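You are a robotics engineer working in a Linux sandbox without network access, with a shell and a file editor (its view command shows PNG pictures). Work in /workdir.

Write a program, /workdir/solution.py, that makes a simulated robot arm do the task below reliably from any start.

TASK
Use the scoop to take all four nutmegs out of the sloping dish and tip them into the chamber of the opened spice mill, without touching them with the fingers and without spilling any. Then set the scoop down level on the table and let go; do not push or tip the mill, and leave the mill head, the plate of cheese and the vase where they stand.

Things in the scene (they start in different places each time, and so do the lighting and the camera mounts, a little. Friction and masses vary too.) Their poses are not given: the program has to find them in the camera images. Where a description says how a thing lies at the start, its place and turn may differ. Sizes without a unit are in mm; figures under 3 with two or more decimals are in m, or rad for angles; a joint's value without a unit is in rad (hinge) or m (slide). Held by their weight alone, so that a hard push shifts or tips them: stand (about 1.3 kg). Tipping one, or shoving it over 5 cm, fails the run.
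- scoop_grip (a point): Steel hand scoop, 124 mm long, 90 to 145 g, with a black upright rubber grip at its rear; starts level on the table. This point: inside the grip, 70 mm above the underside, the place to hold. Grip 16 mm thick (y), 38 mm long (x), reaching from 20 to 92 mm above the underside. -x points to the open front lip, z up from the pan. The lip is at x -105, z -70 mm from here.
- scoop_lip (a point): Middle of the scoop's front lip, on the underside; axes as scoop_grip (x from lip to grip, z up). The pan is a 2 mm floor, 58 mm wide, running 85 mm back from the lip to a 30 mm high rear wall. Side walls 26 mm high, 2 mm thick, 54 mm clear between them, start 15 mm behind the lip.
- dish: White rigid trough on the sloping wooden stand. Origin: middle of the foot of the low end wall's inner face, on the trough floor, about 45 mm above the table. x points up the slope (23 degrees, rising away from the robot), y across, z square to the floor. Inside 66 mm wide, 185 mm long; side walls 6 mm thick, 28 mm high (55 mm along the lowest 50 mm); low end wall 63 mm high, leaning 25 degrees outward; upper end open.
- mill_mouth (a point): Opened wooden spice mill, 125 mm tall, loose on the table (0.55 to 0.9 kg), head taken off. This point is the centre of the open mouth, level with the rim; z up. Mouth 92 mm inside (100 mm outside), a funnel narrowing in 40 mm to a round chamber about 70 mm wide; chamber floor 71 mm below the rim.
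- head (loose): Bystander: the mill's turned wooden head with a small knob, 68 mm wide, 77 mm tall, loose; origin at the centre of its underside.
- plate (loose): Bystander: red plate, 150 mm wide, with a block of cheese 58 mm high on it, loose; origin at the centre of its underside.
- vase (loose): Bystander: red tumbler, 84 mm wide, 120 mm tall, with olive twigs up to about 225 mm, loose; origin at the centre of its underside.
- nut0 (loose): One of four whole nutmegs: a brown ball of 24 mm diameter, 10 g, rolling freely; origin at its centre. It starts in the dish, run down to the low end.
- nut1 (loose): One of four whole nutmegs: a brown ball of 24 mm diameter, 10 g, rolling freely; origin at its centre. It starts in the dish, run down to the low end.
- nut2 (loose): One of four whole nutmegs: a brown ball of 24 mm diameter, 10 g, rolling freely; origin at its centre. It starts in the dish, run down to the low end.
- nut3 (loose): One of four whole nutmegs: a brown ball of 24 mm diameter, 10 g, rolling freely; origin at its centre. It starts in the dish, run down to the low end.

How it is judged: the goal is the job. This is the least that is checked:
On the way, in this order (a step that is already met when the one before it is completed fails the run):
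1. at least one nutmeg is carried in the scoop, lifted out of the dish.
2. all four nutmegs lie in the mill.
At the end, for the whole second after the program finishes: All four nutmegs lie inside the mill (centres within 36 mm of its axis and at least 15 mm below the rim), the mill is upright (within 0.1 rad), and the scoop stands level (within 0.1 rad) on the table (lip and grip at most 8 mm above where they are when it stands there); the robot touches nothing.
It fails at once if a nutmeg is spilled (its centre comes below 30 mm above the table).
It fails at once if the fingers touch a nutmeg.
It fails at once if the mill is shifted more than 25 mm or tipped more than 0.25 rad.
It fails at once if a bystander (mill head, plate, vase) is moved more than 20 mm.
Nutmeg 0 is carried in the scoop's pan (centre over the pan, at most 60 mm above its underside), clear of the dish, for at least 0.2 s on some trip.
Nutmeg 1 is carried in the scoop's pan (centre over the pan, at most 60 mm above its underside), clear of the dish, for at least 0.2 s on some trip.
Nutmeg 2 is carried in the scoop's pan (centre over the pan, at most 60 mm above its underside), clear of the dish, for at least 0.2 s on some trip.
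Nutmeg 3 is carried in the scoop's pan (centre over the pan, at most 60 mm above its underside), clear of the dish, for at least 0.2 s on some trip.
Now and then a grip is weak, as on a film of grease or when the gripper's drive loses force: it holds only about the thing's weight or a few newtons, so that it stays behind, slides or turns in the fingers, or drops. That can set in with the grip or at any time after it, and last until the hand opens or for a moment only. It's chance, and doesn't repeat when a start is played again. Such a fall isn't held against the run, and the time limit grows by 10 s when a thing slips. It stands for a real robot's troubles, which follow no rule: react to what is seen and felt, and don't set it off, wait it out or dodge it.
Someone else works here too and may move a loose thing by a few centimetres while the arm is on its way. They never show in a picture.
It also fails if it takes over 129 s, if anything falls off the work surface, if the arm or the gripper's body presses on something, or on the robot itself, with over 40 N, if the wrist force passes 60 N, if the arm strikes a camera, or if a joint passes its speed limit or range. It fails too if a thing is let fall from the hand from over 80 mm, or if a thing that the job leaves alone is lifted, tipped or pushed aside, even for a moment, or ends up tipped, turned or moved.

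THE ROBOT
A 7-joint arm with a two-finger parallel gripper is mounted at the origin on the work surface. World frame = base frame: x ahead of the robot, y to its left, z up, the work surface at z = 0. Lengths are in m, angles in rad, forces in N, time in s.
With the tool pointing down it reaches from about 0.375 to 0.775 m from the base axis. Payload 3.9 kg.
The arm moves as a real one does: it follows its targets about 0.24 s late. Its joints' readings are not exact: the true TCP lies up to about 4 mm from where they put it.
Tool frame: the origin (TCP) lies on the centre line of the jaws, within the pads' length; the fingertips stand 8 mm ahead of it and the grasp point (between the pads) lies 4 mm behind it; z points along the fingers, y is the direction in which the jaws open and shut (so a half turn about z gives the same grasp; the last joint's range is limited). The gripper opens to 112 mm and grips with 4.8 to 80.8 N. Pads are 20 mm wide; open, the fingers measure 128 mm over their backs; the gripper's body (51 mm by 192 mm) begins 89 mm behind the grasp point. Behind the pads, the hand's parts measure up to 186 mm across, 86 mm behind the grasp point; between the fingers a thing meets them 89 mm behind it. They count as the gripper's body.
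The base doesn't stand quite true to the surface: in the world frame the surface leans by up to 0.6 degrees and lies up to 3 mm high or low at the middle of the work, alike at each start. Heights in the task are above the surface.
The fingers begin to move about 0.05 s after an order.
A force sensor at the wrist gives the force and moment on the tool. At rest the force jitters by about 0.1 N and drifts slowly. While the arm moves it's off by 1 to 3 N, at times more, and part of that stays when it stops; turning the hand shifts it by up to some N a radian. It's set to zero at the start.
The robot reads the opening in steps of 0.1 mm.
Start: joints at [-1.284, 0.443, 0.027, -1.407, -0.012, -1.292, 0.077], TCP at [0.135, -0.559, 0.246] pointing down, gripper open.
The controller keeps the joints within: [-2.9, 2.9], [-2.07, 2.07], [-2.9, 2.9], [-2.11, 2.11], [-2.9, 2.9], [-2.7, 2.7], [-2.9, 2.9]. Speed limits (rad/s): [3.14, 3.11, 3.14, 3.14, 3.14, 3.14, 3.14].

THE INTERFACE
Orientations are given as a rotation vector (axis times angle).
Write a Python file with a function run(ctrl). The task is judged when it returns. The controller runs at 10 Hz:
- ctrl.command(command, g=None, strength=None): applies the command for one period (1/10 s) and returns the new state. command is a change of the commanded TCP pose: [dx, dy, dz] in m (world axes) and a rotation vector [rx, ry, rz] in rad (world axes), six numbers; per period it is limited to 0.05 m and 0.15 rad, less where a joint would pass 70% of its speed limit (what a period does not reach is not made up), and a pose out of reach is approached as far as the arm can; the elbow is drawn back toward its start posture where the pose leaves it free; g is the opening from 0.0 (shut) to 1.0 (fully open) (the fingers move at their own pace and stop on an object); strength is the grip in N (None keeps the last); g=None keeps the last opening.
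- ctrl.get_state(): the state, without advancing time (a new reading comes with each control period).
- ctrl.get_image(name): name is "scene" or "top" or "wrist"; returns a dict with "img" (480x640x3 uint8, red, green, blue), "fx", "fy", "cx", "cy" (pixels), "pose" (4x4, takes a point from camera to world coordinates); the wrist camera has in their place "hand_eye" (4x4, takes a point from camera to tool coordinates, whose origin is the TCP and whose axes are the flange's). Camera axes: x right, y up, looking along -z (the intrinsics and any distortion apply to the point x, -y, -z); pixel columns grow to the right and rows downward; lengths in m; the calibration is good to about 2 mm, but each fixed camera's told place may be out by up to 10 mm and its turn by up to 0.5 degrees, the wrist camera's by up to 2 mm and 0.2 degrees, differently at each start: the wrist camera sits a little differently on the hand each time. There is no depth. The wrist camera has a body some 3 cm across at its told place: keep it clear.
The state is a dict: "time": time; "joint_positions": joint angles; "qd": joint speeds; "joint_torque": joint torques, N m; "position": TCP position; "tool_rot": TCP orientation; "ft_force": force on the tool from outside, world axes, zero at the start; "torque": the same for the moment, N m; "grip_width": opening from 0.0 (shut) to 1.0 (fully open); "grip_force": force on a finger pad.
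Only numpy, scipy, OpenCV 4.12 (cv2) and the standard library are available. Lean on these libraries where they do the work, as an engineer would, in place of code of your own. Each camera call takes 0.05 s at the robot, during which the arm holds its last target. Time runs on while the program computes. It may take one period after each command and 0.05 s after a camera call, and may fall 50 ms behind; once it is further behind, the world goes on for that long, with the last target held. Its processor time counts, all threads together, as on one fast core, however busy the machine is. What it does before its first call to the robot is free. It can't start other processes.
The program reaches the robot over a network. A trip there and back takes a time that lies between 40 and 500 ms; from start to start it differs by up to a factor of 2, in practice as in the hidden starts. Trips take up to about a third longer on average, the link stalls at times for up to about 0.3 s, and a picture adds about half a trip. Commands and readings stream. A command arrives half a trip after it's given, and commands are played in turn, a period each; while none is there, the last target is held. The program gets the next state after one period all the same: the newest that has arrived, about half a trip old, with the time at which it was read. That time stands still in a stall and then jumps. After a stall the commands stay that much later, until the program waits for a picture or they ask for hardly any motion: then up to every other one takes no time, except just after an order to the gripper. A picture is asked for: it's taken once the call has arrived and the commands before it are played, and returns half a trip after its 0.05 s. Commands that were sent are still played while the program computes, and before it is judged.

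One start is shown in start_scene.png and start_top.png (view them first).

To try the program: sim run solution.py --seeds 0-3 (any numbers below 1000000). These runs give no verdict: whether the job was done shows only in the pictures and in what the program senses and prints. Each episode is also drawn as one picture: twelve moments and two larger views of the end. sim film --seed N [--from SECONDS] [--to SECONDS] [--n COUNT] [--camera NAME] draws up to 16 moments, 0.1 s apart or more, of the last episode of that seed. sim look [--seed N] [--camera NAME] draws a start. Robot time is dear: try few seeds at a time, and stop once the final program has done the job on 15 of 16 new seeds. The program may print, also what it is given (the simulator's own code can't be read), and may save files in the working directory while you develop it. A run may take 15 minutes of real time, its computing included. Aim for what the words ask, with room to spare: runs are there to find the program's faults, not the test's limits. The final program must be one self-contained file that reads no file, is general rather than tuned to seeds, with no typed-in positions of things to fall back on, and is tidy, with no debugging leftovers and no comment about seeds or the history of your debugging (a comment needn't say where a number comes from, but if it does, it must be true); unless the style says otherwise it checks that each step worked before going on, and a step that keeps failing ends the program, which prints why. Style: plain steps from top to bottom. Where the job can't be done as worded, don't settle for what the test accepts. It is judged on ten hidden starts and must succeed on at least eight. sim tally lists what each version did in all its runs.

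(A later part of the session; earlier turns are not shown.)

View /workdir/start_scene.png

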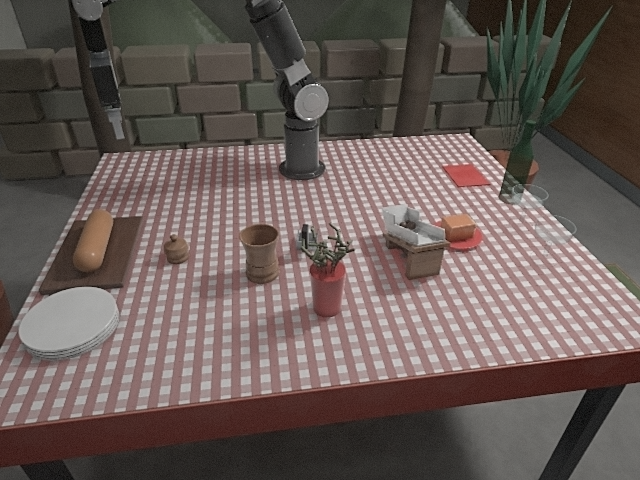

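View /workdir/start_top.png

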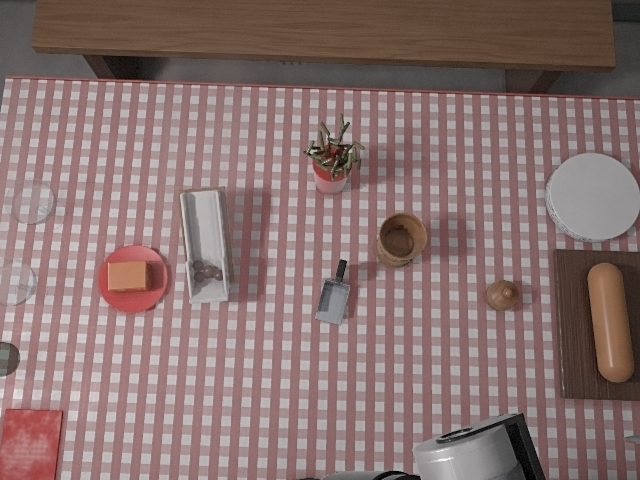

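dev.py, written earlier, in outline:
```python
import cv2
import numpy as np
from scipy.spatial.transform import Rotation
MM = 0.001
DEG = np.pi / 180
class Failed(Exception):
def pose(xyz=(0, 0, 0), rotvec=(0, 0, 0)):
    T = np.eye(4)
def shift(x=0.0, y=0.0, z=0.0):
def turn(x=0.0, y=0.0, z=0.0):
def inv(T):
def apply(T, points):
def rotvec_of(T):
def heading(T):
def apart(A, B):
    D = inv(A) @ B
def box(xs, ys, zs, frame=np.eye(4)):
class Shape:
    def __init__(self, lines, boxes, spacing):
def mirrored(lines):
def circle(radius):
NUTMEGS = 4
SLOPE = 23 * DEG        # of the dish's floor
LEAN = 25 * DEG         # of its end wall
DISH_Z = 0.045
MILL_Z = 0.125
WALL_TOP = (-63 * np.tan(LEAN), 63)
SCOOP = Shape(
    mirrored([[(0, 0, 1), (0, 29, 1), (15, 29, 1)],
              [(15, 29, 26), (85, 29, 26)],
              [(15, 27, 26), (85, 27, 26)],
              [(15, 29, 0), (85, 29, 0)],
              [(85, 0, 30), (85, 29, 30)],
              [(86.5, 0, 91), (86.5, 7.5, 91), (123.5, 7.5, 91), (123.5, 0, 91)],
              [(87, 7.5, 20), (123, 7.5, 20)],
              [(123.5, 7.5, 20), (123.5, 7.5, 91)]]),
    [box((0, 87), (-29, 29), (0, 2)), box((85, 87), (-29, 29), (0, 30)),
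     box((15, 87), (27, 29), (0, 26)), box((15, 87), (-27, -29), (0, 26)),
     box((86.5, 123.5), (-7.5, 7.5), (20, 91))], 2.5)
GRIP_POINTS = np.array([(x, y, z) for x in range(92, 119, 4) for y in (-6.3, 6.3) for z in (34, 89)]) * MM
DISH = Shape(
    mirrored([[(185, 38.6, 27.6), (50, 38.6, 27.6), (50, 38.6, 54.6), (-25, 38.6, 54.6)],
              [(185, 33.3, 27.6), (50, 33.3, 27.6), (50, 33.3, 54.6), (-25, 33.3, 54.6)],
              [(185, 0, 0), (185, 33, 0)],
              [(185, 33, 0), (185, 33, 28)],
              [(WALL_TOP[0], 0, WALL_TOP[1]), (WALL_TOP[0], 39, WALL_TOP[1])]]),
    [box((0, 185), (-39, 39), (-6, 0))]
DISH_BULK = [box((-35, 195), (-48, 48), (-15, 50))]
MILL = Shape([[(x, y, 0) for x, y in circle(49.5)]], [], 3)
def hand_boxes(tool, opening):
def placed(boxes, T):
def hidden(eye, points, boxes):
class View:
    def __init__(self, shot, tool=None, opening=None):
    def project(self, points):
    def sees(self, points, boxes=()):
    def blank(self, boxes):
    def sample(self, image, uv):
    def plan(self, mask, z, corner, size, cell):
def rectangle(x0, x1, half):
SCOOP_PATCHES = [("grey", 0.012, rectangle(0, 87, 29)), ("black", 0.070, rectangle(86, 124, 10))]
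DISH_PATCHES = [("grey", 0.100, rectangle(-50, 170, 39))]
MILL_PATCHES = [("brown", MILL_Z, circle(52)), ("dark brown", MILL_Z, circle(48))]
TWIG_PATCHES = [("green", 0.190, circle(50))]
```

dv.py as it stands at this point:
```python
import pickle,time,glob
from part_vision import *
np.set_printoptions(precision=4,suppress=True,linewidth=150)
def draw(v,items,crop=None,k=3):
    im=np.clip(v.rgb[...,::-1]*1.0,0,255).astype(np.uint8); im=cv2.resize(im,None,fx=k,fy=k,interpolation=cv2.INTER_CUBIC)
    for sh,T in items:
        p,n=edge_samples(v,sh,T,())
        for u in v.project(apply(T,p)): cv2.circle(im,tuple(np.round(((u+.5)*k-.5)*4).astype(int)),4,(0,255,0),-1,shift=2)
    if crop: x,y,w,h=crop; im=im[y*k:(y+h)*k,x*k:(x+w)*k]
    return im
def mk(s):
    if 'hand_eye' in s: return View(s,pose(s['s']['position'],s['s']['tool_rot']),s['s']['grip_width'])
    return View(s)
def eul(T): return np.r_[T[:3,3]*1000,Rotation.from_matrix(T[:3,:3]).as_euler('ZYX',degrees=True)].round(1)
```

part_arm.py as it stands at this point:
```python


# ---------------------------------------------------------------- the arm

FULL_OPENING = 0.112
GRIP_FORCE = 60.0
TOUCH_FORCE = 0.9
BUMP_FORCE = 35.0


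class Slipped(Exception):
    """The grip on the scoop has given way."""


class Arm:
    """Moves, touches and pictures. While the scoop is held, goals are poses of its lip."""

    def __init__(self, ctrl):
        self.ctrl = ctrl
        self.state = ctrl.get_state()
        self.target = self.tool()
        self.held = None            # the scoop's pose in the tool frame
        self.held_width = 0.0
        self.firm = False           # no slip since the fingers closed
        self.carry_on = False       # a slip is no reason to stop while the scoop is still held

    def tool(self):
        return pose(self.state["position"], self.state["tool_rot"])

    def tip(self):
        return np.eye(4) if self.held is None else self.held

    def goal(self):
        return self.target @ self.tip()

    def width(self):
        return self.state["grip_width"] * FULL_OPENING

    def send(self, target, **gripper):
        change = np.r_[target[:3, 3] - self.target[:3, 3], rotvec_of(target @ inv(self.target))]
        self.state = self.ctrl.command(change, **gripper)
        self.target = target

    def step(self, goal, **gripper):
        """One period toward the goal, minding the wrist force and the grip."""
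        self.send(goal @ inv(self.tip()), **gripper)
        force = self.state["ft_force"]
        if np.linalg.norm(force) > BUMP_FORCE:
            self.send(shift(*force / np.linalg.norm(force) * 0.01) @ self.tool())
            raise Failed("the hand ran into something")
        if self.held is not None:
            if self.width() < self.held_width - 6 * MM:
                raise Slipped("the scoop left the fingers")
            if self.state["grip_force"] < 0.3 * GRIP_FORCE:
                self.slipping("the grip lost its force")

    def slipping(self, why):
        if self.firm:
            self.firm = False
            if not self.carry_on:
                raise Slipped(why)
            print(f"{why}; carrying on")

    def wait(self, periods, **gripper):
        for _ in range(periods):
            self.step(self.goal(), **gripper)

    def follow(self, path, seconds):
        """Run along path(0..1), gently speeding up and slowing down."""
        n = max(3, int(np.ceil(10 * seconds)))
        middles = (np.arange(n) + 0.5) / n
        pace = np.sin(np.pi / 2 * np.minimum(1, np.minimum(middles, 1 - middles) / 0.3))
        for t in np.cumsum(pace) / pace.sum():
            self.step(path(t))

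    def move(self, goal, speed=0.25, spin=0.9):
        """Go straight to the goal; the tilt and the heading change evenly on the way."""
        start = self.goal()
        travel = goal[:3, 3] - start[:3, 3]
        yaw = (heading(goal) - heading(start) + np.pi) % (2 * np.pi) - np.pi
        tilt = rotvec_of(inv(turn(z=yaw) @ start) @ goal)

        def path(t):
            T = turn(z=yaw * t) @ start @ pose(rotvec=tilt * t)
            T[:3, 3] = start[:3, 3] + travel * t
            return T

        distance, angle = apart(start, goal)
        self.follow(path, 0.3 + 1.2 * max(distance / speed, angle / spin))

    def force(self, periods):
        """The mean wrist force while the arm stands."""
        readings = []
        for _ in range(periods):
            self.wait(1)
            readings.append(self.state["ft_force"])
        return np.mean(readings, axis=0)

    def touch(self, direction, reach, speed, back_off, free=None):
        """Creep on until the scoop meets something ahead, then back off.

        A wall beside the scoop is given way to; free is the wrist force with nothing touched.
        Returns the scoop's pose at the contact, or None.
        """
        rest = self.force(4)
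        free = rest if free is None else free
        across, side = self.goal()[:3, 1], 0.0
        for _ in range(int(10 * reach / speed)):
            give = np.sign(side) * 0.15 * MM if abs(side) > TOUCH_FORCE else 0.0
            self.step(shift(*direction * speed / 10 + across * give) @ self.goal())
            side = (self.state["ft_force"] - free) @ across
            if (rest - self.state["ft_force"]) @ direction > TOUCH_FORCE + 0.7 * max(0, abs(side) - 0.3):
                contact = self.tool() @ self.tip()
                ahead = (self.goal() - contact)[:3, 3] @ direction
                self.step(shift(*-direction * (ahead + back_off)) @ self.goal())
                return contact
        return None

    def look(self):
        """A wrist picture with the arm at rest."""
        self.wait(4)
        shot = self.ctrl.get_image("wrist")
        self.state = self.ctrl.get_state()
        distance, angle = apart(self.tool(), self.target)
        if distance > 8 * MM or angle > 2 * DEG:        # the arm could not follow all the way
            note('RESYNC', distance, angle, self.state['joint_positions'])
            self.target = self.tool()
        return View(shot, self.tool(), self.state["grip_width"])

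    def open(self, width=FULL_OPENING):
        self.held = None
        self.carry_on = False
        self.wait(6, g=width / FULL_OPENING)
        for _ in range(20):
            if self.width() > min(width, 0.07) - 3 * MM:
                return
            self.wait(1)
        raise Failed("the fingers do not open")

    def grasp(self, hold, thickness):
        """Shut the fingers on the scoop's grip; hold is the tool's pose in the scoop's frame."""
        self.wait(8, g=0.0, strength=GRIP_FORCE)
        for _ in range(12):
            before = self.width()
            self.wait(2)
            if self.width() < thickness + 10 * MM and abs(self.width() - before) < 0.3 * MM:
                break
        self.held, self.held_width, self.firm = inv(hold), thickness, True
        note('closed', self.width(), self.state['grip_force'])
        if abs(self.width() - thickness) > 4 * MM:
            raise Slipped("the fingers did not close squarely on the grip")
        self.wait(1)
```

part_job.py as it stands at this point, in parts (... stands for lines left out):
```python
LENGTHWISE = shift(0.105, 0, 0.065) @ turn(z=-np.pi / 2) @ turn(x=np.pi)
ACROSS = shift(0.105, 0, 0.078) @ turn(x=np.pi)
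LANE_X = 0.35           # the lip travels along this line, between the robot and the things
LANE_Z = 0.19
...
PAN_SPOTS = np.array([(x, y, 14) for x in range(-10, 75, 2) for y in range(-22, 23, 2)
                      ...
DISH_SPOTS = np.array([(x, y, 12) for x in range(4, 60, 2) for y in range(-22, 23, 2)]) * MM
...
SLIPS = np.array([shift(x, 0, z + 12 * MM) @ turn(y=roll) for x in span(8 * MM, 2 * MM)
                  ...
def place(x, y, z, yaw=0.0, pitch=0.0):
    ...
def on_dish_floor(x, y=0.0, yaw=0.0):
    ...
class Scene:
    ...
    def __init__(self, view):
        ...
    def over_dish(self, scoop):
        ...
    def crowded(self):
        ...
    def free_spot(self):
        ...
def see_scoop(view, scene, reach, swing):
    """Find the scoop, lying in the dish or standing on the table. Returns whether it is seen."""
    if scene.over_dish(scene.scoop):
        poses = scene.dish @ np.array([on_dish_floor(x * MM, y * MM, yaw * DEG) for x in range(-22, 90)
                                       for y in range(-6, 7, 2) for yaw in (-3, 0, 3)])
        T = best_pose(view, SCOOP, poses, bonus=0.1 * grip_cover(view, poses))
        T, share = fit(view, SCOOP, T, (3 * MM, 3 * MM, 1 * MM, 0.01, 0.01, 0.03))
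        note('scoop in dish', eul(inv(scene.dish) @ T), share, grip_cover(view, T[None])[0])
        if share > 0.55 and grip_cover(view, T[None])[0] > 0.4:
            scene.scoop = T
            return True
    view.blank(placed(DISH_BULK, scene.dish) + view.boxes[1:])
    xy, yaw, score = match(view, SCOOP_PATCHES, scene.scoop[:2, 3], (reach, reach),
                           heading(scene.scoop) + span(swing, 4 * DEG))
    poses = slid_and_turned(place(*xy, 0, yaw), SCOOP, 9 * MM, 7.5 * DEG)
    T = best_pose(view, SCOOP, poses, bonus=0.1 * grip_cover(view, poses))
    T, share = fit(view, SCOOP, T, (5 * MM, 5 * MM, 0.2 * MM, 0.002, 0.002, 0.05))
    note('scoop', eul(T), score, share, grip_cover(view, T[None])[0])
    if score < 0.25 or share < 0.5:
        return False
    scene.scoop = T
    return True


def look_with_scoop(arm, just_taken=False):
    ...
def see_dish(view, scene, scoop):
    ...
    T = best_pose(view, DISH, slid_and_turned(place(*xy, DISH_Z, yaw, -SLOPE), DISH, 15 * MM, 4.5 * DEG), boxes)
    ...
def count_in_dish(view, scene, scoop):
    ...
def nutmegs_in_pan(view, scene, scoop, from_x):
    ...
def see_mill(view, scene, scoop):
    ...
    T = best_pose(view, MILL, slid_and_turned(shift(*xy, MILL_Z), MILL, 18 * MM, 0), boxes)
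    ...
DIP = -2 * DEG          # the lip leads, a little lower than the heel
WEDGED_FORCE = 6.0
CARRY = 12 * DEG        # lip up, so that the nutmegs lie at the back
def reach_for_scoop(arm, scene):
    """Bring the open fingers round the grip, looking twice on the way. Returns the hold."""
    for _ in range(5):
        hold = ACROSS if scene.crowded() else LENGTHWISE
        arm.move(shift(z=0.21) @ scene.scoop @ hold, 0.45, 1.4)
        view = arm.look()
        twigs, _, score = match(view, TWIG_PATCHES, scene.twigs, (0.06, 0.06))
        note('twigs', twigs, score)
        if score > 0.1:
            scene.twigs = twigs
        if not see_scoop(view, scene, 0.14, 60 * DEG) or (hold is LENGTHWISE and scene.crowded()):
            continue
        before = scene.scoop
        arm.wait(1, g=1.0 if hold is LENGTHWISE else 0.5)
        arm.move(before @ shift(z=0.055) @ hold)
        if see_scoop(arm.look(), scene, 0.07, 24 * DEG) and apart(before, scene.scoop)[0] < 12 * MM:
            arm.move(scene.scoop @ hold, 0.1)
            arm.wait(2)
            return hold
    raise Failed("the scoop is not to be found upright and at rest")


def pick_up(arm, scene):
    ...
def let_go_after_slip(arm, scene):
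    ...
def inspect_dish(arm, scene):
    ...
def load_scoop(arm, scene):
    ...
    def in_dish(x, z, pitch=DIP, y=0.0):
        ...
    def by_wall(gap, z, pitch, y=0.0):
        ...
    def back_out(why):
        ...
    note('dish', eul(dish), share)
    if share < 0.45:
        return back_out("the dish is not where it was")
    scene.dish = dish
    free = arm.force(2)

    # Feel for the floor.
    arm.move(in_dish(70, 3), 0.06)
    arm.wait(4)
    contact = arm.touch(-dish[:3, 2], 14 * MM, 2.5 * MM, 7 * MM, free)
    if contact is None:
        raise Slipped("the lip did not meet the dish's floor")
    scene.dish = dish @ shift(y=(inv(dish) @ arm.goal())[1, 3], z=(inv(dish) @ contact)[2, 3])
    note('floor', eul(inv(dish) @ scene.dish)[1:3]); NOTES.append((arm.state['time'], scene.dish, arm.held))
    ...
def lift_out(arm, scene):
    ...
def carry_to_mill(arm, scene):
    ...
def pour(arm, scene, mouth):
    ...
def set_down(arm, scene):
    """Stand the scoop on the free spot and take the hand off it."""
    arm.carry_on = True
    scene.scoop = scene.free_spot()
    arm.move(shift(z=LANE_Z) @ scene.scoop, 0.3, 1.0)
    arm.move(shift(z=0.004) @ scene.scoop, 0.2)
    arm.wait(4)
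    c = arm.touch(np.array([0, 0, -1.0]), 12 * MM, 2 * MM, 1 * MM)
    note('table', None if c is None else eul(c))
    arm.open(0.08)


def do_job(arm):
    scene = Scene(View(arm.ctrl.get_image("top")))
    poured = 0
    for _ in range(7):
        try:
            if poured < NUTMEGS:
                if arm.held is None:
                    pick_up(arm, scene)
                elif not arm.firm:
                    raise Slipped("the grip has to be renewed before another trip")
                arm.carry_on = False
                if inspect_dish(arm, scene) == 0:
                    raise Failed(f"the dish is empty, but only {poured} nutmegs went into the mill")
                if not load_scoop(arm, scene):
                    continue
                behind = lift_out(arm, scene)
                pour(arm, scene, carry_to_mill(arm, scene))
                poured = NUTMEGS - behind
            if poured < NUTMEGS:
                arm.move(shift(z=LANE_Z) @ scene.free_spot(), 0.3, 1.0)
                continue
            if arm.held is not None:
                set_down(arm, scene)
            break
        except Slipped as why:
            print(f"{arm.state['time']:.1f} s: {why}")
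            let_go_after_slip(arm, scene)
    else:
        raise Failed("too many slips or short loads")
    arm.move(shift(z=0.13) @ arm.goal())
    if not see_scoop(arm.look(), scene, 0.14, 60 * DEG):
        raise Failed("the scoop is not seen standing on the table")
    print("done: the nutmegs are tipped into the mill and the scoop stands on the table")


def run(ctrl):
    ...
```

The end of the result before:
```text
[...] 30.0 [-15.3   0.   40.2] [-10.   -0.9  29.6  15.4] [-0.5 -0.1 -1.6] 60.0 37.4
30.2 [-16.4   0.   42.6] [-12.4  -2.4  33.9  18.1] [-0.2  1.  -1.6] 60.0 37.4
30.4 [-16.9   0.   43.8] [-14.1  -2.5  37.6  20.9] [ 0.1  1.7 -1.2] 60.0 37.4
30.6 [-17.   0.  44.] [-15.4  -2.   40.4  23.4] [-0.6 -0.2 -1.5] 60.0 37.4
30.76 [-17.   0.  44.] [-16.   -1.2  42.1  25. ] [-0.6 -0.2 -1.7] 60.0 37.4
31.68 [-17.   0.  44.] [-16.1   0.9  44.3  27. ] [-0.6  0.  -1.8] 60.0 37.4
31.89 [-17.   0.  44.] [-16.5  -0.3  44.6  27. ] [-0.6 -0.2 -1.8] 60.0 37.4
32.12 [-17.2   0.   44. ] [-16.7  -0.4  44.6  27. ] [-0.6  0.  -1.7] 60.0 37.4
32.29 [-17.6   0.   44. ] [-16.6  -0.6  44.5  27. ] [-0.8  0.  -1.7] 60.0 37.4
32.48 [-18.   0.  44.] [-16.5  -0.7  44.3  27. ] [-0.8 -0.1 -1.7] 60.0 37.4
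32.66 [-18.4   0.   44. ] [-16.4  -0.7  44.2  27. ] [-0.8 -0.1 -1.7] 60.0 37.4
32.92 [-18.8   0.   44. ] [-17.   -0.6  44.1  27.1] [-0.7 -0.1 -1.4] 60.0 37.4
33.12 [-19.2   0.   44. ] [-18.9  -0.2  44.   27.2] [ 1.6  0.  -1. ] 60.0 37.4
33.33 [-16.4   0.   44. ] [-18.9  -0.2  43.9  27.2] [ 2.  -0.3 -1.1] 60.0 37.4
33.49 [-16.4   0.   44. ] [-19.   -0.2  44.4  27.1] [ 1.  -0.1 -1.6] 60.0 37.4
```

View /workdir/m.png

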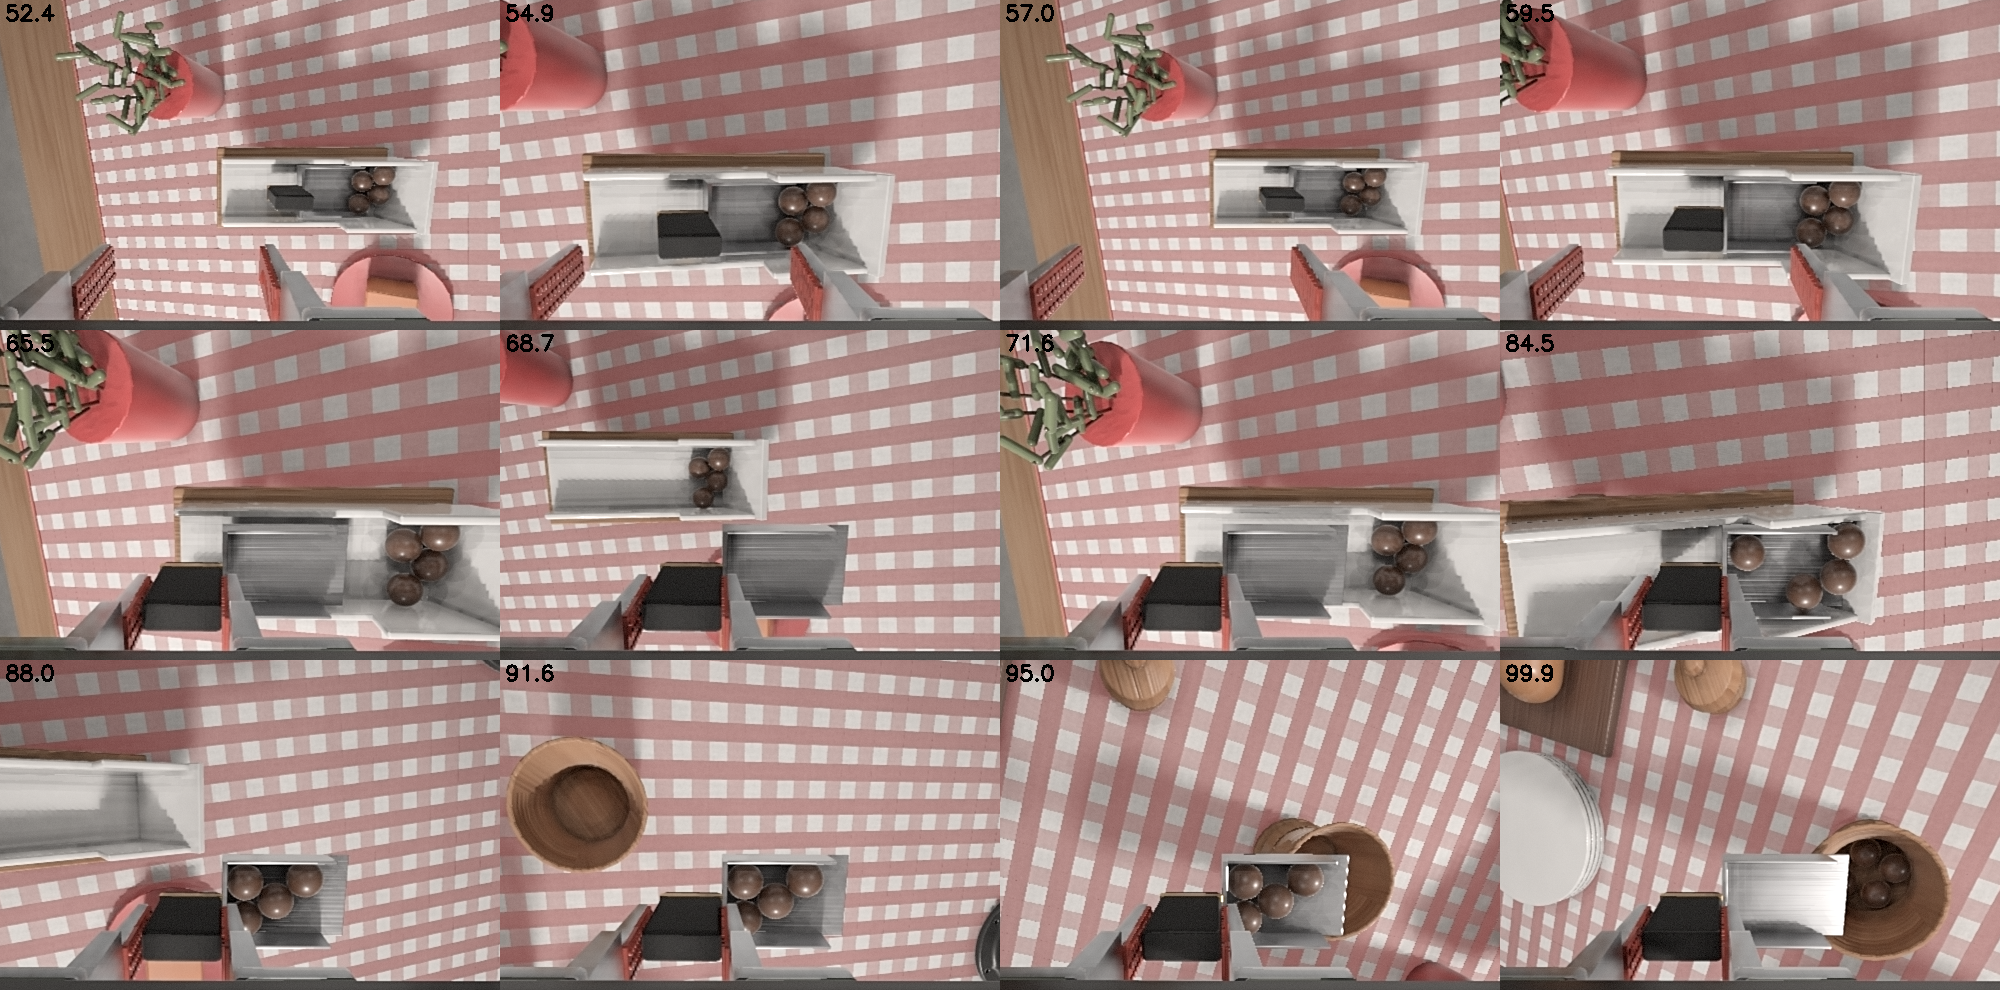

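```bash
cd /workdir; python3 - <<'E'
def rep(a,b):
    global s
    assert s.count(a)==1,a
    s=s.replace(a,b)
s=open('part_arm.py').read()
rep("if self.width() < self.held_width - 6 * MM:","if abs(self.width() - self.held_width) > 6 * MM:")
open('part_arm.py','w').write(s)
s=open('part_job.py').read()
rep("SCOOP, 9 * MM, 7.5 * DEG)","SCOOP, 9 * MM, 13.5 * DEG)")
rep("arm.move(in_dish(70, 3), 0.06)","arm.move(in_dish(70, 2), 0.06)")
rep('''        if not see_scoop(view, scene, 0.14, 60 * DEG) or (hold is LENGTHWISE and scene.crowded()):
            continue
        before = scene.scoop
        arm.wait(1, g=1.0 if hold is LENGTHWISE else 0.5)
        arm.move(before @ shift(z=0.055) @ hold)
        if see_scoop(arm.look(), scene, 0.07, 24 * DEG) and apart(before, scene.scoop)[0] < 12 * MM:
            arm.move(scene.scoop @ hold, 0.1)
            arm.wait(2)
            return hold
''','''        seen = see_scoop(view, scene, 0.14, 60 * DEG)
        for _ in range(3):
            if not seen or (hold is LENGTHWISE and scene.crowded()):
                break
            before = scene.scoop
            arm.wait(1, g=1.0 if hold is LENGTHWISE else 0.5)
            arm.move(before @ shift(z=0.055) @ hold)
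            seen = see_scoop(arm.look(), scene, 0.07, 24 * DEG)
            if seen and apart(before, scene.scoop)[0] < 10 * MM:
                arm.move(scene.scoop @ hold, 0.1)
                arm.wait(2)
                return hold
''')
rep('''    arm.move(shift(z=0.004) @ scene.scoop, 0.2)
''','''    arm.move(shift(z=0.040) @ scene.scoop)
    look_with_scoop(arm)
    arm.move(shift(z=0.004) @ scene.scoop, 0.08)
''')
a=s.index('def do_job'); b=s.index('def run(')
s=s[:a]+'''def make_trip(arm, scene):
    """One trip from the dish to the mill. Returns the number of nutmegs still in the dish."""
    if arm.held is None:
        pick_up(arm, scene)
    elif not arm.firm:
        raise Slipped("the grip has to be renewed before another trip")
    arm.carry_on = False
    left = inspect_dish(arm, scene)
    if left == 0:
        print("no nutmeg is to be seen in the dish")
    elif load_scoop(arm, scene):
        left = lift_out(arm, scene)
        pour(arm, scene, carry_to_mill(arm, scene))
        arm.move(shift(z=LANE_Z) @ scene.free_spot(), 0.3, 1.0)
    return left


def do_job(arm):
    scene = Scene(View(arm.ctrl.get_image("top")))
    left = NUTMEGS
    for _ in range(7):
        try:
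            if left:
                left = make_trip(arm, scene)
            if not left:
                if arm.held is not None:
                    set_down(arm, scene)
                break
        except Slipped as why:
            print(f"{arm.state['time']:.1f} s: {why}")
            let_go_after_slip(arm, scene)
    else:
        raise Failed("too many slips or short loads")
    arm.move(shift(z=0.13) @ arm.goal())
    if not see_scoop(arm.look(), scene, 0.14, 60 * DEG):
        raise Failed("the scoop is not seen standing on the table")
    print("done: the dish is empty and the scoop stands on the table")


'''+s[b:]
open('part_job.py','w').write(s)
E
sh mk.sh
cat > ends.py <<'E'
import sys,re,pickle,cv2,numpy as np
txt=open(sys.argv[1]).read(); rows=[]
for seed,f in zip(re.findall(r'seed (\d+): ',txt),re.findall(r'saved (\S+)',txt)):
    s,l,n=pickle.load(open(f,'rb')); w=[x for x in s if x['name']=='wrist']; t=[x for x in s if x['name']=='top']
    m=w[-3]['img'][170:330,410:610,::-1].astype(float); m=cv2.GaussianBlur(m,(0,0),.8); m=(255*((m-15)/120).clip(0,1)**.8).astype(np.uint8)
    a,b=t[0]['img'][90:370,60:560,::-1],t[-1]['img'][90:370,60:560,::-1]
    rows.append(np.hstack([cv2.putText(a.copy(),seed,(5,25),0,.9,(0,0,0),2),b,cv2.absdiff(a,b)*2,cv2.resize(m,(350,280),interpolation=cv2.INTER_CUBIC)]))
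cv2.imwrite('m.png',np.vstack(rows))
E
sim run dev.py --seeds 100-105 > out2.txt; grep -v '[0-9] hand \[\|twigs\|in dish \[\[' out2.txt | cut -c1-150; python3 ends.py out2.txt
```

View /workdir/m.png

```text
seed 100: ran (64.43 s, 0.71 s of it while the program computed)
  peaks (forces smoothed over 0.04 s; joint_speed as a share of its limit): {'wrist_N': 9.24, 'joint_speed': 0.32}
  printed:
    0.0 top 0.722 0.592 0.707 0.212 [500. 184.  -4.] [464. -16.   8.] [ 584. -252.] [ 0.716 -0.072]
    3.6 scoop [471.1 -12.8  -0.   15.6  -0.    0. ] 0.794 0.814 0.78683037
    5.9 scoop [469.2 -11.7  -0.   14.9  -0.    0. ] 0.734 0.795 0.9854911
    8.6 closed 0.037 59.989
    14.0 dish [506.9 199.5  47.3  -8.7 -23.    0.3] 0.614 0.958
    16.8 dish [506.8 199.6  46.1  -8.7 -23.    0.3] 0.883
    20.7 floor [ 0.6 -0.1]
    28.3 load [ 0.1  0.  -0.2]
    28.3 pan [[-4, 8], [38, 16], [38, -10], [-2, -20]]
    31.5 wall [-20.5  -0.4  44.4  -0.   26.9  -0.1]
    32.8 load [ 0.1  0.2 -0.4]
    32.8 pan [[66, -10], [46, 16], [46, -10], [70, 12]]
    36.3 pan [[54, -8], [48, 14], [72, 8], [72, -12]]
    36.3 in dish []
    40.1 mill [ 589.4 -240.8  124.8] 0.748 0.931
    43.6 mill [ 592.3 -243.6  124.9] 0.395 0.878
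    48.4 pan []
    59.5 table [330.1 -22.2  -0.1   0.   -0.   -0.1]
    62.4 scoop [329.7 -23.   -0.    0.7  -0.    0. ] 0.684 0.747 0.921875
    done: the dish is empty and the scoop stands on the table
    saved d/rv_28435.pkl
    q4 -2.03 -0.69 q6 -0.53 q7 0.08 2.73 F>5: {20: 5, 21: 7, 31: 5, 59: 8}
seed 101: ran (90.53 s, 0.91 s of it while the program computed)
  peaks (forces smoothed over 0.04 s; joint_speed as a share of its limit): {'wrist_N': 16.97, 'joint_speed': 0.38}
  printed:
    0.0 top 0.75 0.626 0.73 0.259 [ 460. -216.    0.] [440. -44.  16.] [516. 204.] [0.72 0.  ]
    4.0 scoop [441.1 -43.1  -0.   17.8  -0.    0. ] 0.691 0.78 0.76116073
    6.9 scoop [442.9 -45.7  -0.   18.7  -0.    0. ] 0.627 0.862 0.8938337
    9.3 scoop [438.7 -45.3  -0.   16.9  -0.    0. ] 0.642 0.752 1.0
    11.6 closed 0.015 59.99
    18.3 scoop [336.1  -3.6  -0.   -0.3  -0.    0. ] 0.736 0.76 0.79910713
    20.7 scoop [334.8  -4.7  -0.    0.2  -0.   -0. ] 0.777 0.908 0.83035713
    23.4 closed 0.037 59.996
    26.6 s: the grip lost its force
    32.9 scoop [329.8  -4.6  -0.    0.7  -0.    0. ] 0.741 0.771 0.77678573
    35.2 scoop [329.2  -5.8  -0.    0.2  -0.   -0. ] 0.724 0.896 0.80454797
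    37.9 closed 0.037 59.995
    42.9 dish [ 450.8 -221.7   45.2    1.   -23.2    0.3] 0.644 0.887
    46.1 dish [ 453.4 -221.2   46.7    1.   -23.2    0.3] 0.662
    51.5 floor [-0.  -3.3]
    59.3 load [-0.   0.1 -0.5]
    59.3 pan [[50, -12], [26, 6], [48, 10], [6, -18]]
    62.8 pan [[62, -2], [30, -14], [72, -16], [44, -2]]
    62.8 in dish []
    66.4 mill [522.3 210.7 125. ] 0.767 0.972
    69.5 mill [520.8 209.7 125. ] 0.306 0.92
    74.5 pan []
    85.2 table [330.1  -6.1   1.   -0.    0.   -0.1]
    88.3 scoop [329.9  -3.4  -0.    0.4  -0.   -0. ] 0.753 0.907 0.75
    done: the dish is empty and the scoop stands on the table
    saved d/rv_26999.pkl
    q4 -2.01 -1.04 q6 -0.54 q7 -0.24 2.12 F>5: {11: 6, 12: 6, 51: 10, 52: 11, 85: 17}
seed 102: ran (64.02 s, 0.61 s of it while the program computed)
  peaks (forces smoothed over 0.04 s; joint_speed as a share of its limit): {'wrist_N': 12.66, 'joint_speed': 0.32}; upsets: ['scoop was moved 26 mm a
  printed:
    0.0 top 0.768 0.614 0.701 0.343 [404. 172.   0.] [440.  -4.   8.] [ 548. -156.] [ 0.72  -0.044]
    3.6 scoop [435.  -24.5  -0.   14.4  -0.    0. ] 0.767 0.727 0.7780413
    5.9 scoop [408.3 -15.1  -0.   14.2  -0.   -0. ] 0.6 0.796 0.77008927
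    7.6 scoop [408.2 -15.8  -0.   14.7  -0.   -0. ] 0.7 0.824 0.77008927
    10.2 closed 0.037 59.993
    15.7 dish [399.9 165.3  45.3  -4.1 -23.    0.2] 0.675 0.888
    18.5 dish [399.9 165.4  45.1  -4.1 -23.    0.1] 0.649
    22.3 floor [0. 0.]
    29.9 load [ 0.2  0.1 -0.6]
    29.9 pan [[-2, 2], [44, 10], [0, -20], [44, -14]]
    32.6 wall [-19.4  -0.4  44.5  -0.   27.   -0.1]
    34.0 load [-0.2 -0.  -0.6]
    34.0 pan [[50, -2], [70, -14], [4, -20], [70, 10]]
    37.3 pan [[50, -2], [70, -14], [30, -14], [70, 10]]
    37.3 in dish []
    40.4 mill [ 543.7 -167.1  124.2] 0.726 0.861
    43.4 mill [ 547.7 -171.5  125. ] 0.366 0.796
    48.2 pan []
    59.1 table [330.1  -3.4  -0.4  -0.    0.   -0.1]
    61.9 scoop [329.8  -2.9  -0.    0.3  -0.   -0. ] 0.734 0.889 0.75
    done: the dish is empty and the scoop stands on the table
    saved d/rv_26823.pkl
    q4 -2.1 -0.94 q6 -0.4 q7 0.08 2.52 F>5: {22: 8, 59: 12}
seed 103: ran (63.1 s, 0.71 s of it while the program computed)
  peaks (forces smoothed over 0.04 s; joint_speed as a share of its limit): {'wrist_N': 12.49, 'joint_speed': 0.41}; upsets: ['scoop was moved 18 mm a
  printed:
    0.0 top 0.71 0.641 0.695 0.222 [ 444. -244.    4.] [364. 104. -12.] [564. 212.] [0.66 0.  ]
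    3.7 scoop [364.2  88.5  -0.  -13.7   0.    0. ] 0.66 0.876 0.70532227
    6.0 scoop [362.3  68.9  -0.  -13.6  -0.   -0. ] 0.713 0.853 0.75
    7.5 scoop [363.6  67.8   0.  -14.1   0.   -0. ] 0.67 0.812 0.78125
    10.2 closed 0.037 59.999
    15.3 dish [ 442.3 -268.    46.8    5.8  -23.2   -0. ] 0.601 0.896
    18.1 dish [ 440.6 -269.1   44.8    5.8  -23.2   -0. ] 0.708
    22.6 floor [-0.  -0.9]
    30.1 load [ 0.   0.1 -0.5]
    30.1 pan [[-2, 4], [52, 10], [-2, -18], [50, -12]]
    31.8 wall [-19.7   0.3  43.9   0.   27.3   0.1]
    33.1 load [-0.1  0.2 -0.7]
    33.1 pan [[62, 2], [6, -20], [68, -16], [44, 4]]
    36.3 pan [[70, -12], [48, 4], [34, -14], [68, 10]]
    36.3 in dish []
    39.9 mill [566.8 201.  124.9] 0.774 0.875
    43.1 mill [566.7 197.8 125. ] 0.438 0.981
    48.0 pan []
    58.4 table [330.  -36.    0.8  -0.    0.   -0.1]
    61.0 scoop [330.  -32.5  -0.    0.3  -0.   -0. ] 0.649 0.896 0.75
    done: the dish is empty and the scoop stands on the table
    saved d/rv_27650.pkl
    q4 -1.98 -0.9 q6 -0.63 q7 0.08 2.12 F>5: {22: 6, 23: 7, 58: 12}
seed 104: ran (62.88 s, 0.67 s of it while the program computed)
  peaks (forces smoothed over 0.04 s; joint_speed as a share of its limit): {'wrist_N': 11.17, 'joint_speed': 0.36}
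  printed:
    0.0 top 0.744 0.548 0.738 0.258 [452. 264.  -4.] [400.  12.  28.] [ 516. -196.] [0.676 0.04 ]
    3.6 scoop [415.5   5.5  -0.   31.   -0.    0. ] 0.496 0.784 0.4877232
    5.8 scoop [413.3   5.4  -0.   30.8  -0.   -0. ] 0.602 0.799 0.7548828
    8.3 closed 0.037 59.987
    13.6 dish [462.4 262.6  46.2  -7.1 -23.1   0.2] 0.687 0.882
    16.4 dish [464.2 262.1  46.3  -7.1 -23.1   0.2] 0.795
    20.6 floor [ 0.5 -0.6]
    28.0 load [ 0.2  0.1 -0.3]
    28.0 pan [[-4, -20], [-4, 18], [32, 16], [12, 0]]
    31.6 wall [-21.1  -0.7  44.5  -0.1  27.   -0.1]
    32.8 hand search [  0.5   6.4 -10.2  -0.1  -0.   10.1] 0.704 0.88504463
    32.8 load [-0.   0.2 -0.4]
    32.8 pan [[6, 20], [52, 0], [32, -12], [70, 14]]
    36.1 pan [[72, -8], [48, 16], [48, -14], [72, 14]]
    36.1 in dish []
    39.7 mill [ 530.9 -206.1  124.8] 0.741 0.847
    42.7 mill [ 532.2 -209.5  124.9] 0.368 0.78
    47.4 pan []
    58.2 table [330.   26.   -0.3  -0.    0.   -0.1]
    60.9 scoop [329.6  25.9  -0.   -0.   -0.    0. ] 0.594 0.728 0.7120536
    done: the dish is empty and the scoop stands on the table
    saved d/rv_28957.pkl
    q4 -2.02 -0.92 q6 -0.56 q7 0.08 2.62 F>5: {20: 7, 58: 11}
seed 105: ran (42.78 s, 0.58 s of it while the program computed)
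  peaks (forces smoothed over 0.04 s; joint_speed as a share of its limit): {'wrist_N': 12.24, 'joint_speed': 0.37}; upsets: ['scoop was moved 29 mm a
  printed:
    0.0 top 0.629 0.581 0.689 0.326 [500. 272.   4.] [428.  40.  -4.] [ 532. -240.] [ 0.728 -0.02 ]
    3.5 scoop [416.8  20.4  -0.   -3.2  -0.    0. ] 0.687 0.805 0.94196427
    5.7 scoop [436.6  39.6  -0.   -3.3   0.   -0. ] 0.694 0.808 0.9933036
    8.4 scoop [440.9  37.5   0.   -2.8   0.    0. ] 0.695 0.938 0.91060966
    10.6 scoop [439.7  39.2  -0.   -4.6   0.    0. ] 0.606 0.82 1.0
    13.1 closed 0.015 59.861
    19.8 scoop [331.2  18.2  -0.   -0.6  -0.   -0. ] 0.657 0.798 0.8359375
    22.1 scoop [330.   17.4  -0.   -0.4  -0.   -0. ] 0.661 0.904 0.91629463
    24.6 closed 0.037 59.999
    30.1 dish [545.7 253.6  43.8   0.8 -23.1   0.3] 0.627 0.656
    30.1 in dish []
    no nutmeg is to be seen in the dish
    38.2 table [330.1   6.5   0.8  -0.   -0.   -0.1]
    40.8 scoop [329.8   9.2  -0.    0.3  -0.   -0. ] 0.738 0.875 0.8448661
    done: the dish is empty and the scoop stands on the table
    saved d/rv_26406.pkl
    q4 -2.01 -1.41 q6 -0.71 q7 0.08 2.39 F>5: {12: 5, 13: 7, 38: 11}
seed 100 drawn, picture: /workdir/pics/film_19_100.png
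seed 101 drawn, picture: /workdir/pics/film_19_101.png
seed 102 drawn, picture: /workdir/pics/film_19_102.png
seed 103 drawn, picture: /workdir/pics/film_19_103.png
seed 104 drawn, picture: /workdir/pics/film_19_104.png
seed 105 drawn, picture: /workdir/pics/film_19_105.png
6 run
```

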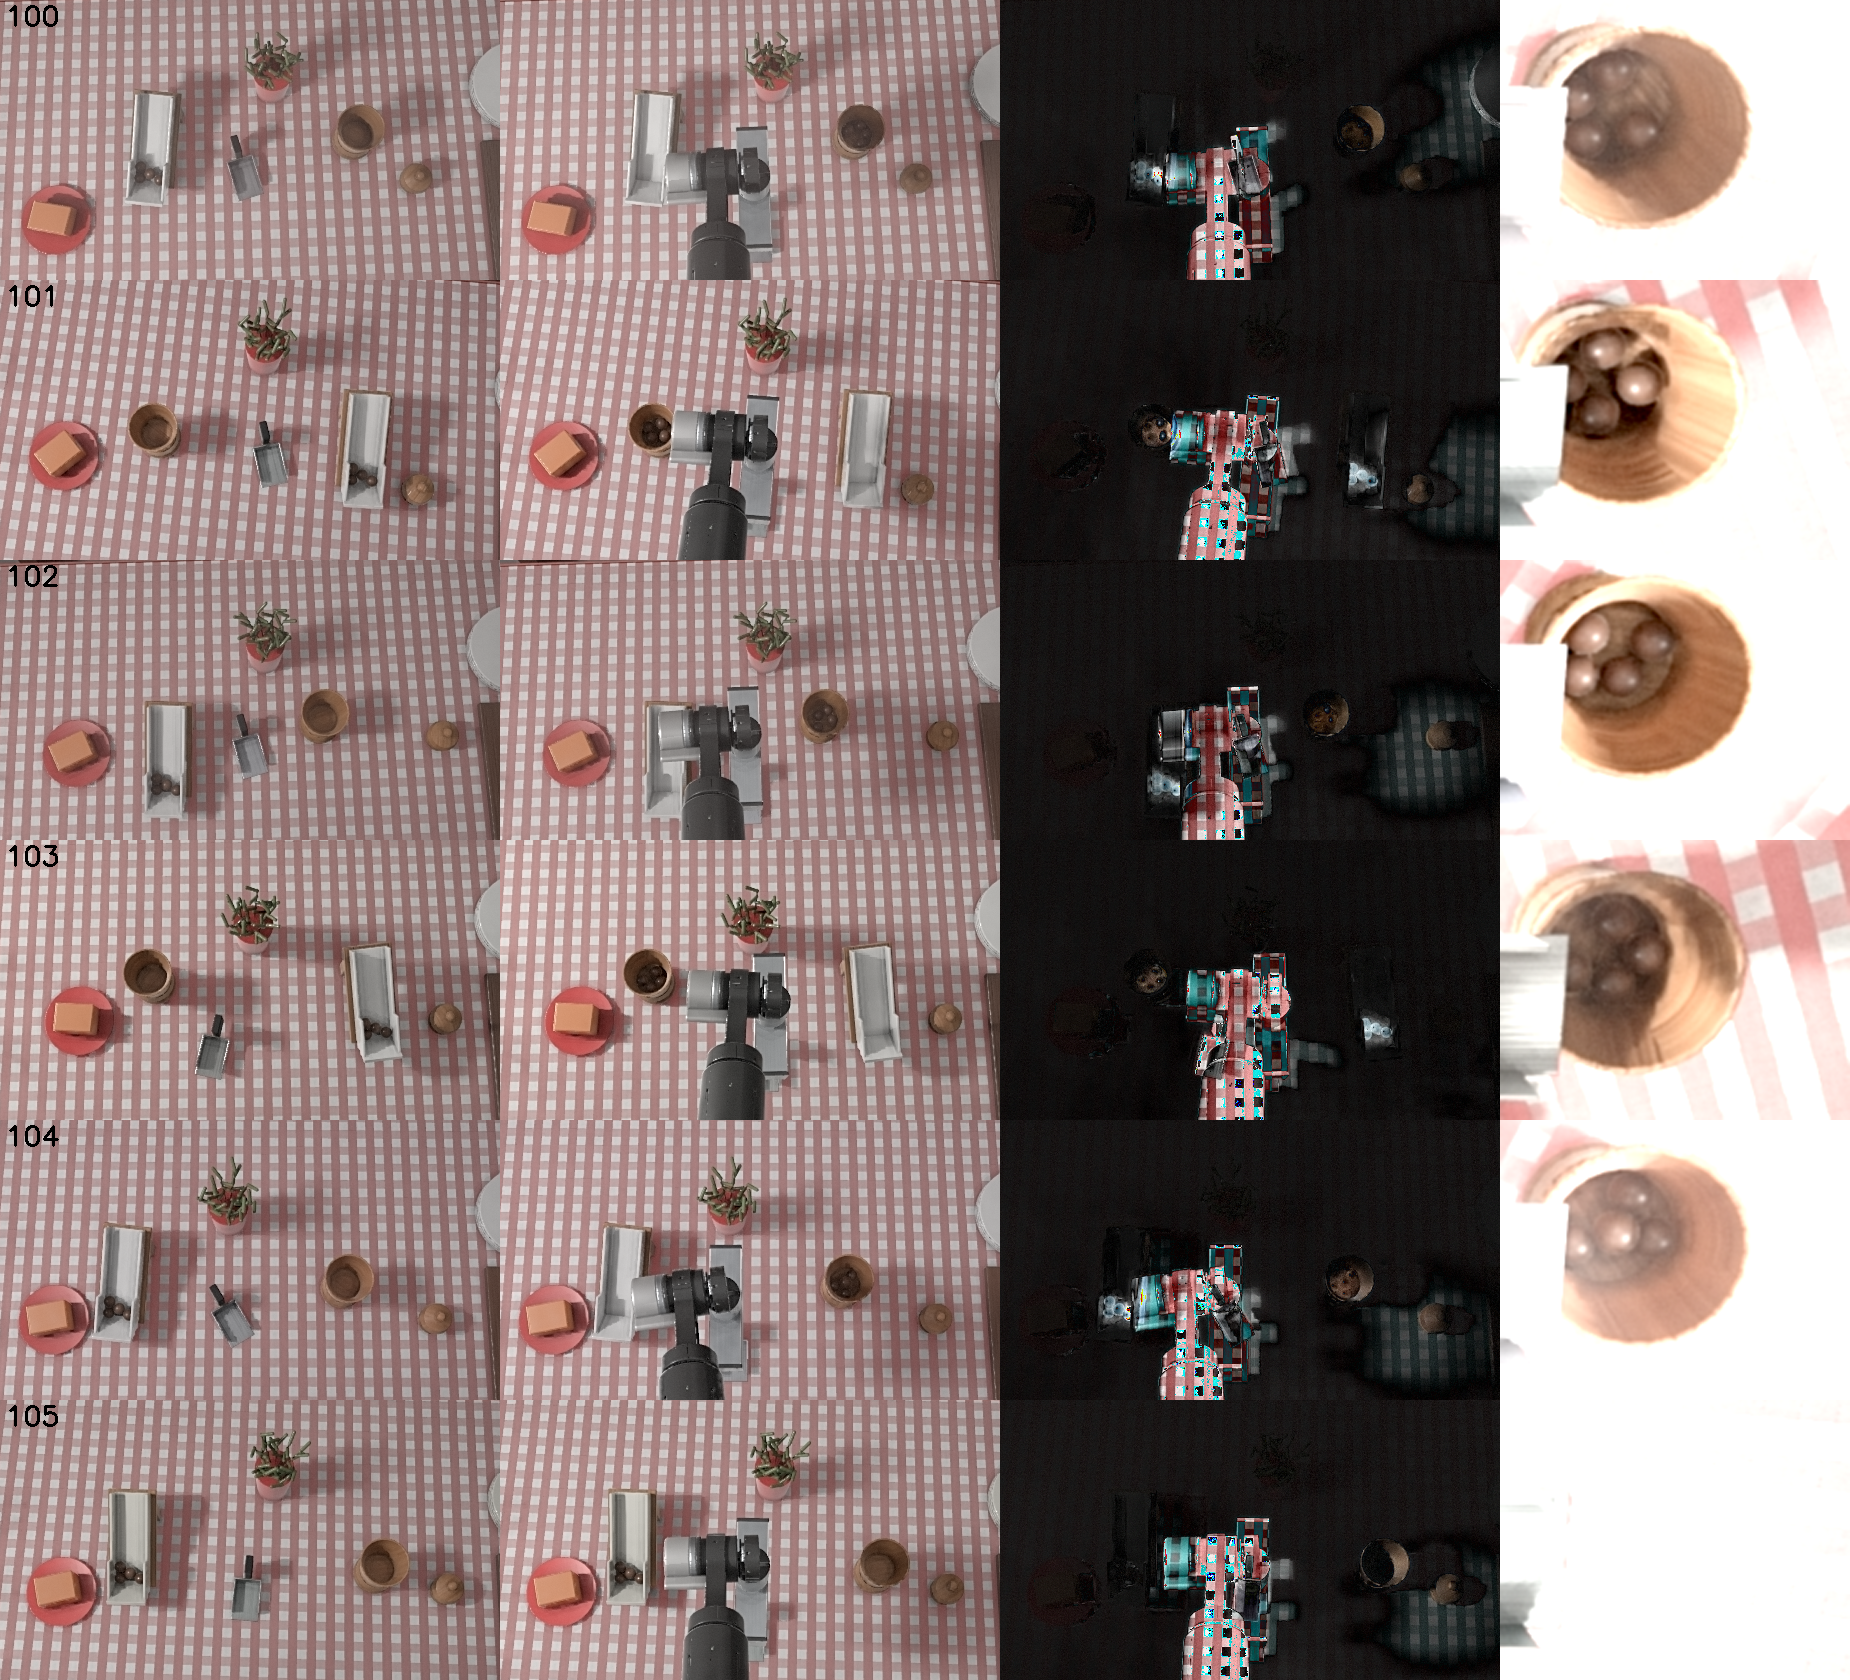

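```bash
cd /workdir; cat > t12.py <<'E'
from dev import *
from dv import mk,draw
import pickle
s,l,n=pickle.load(open('d/rv_26406.pkl','rb')); x=[x for x in s if abs(x['s']['time']-30.1)<.2][0]; v=mk(x)
sc=Scene(mk(s[0])); S=v.tool@inv(LENGTHWISE); a=(v.masks['grey']*255).astype(np.uint8); see_dish(v,sc,S)
cv2.imwrite('m.png',np.hstack([draw(v,[(DISH,sc.dish)],(0,0,480,340),2),cv2.cvtColor(cv2.resize(a[:340,:480],None,fx=2,fy=2),cv2.COLOR_GRAY2BGR)]))
print(match(v,DISH_PATCHES,(.5,.272),(.07,.07),span(20*DEG,4*DEG)))
E
python3 t12.py
```

View /workdir/m.png

```text
0.0 top 0.629 0.581 0.689 0.326 [500. 272.   4.] [428.  40.  -4.] [ 532. -240.] [ 0.728 -0.02 ]
0.0 dish [545.7 253.6  43.8   0.8 -23.1   0.3] 0.627 0.656
0.0 in dish []
(array([0.54 , 0.256]), np.float64(0.0), 0.6274906992912292)
```

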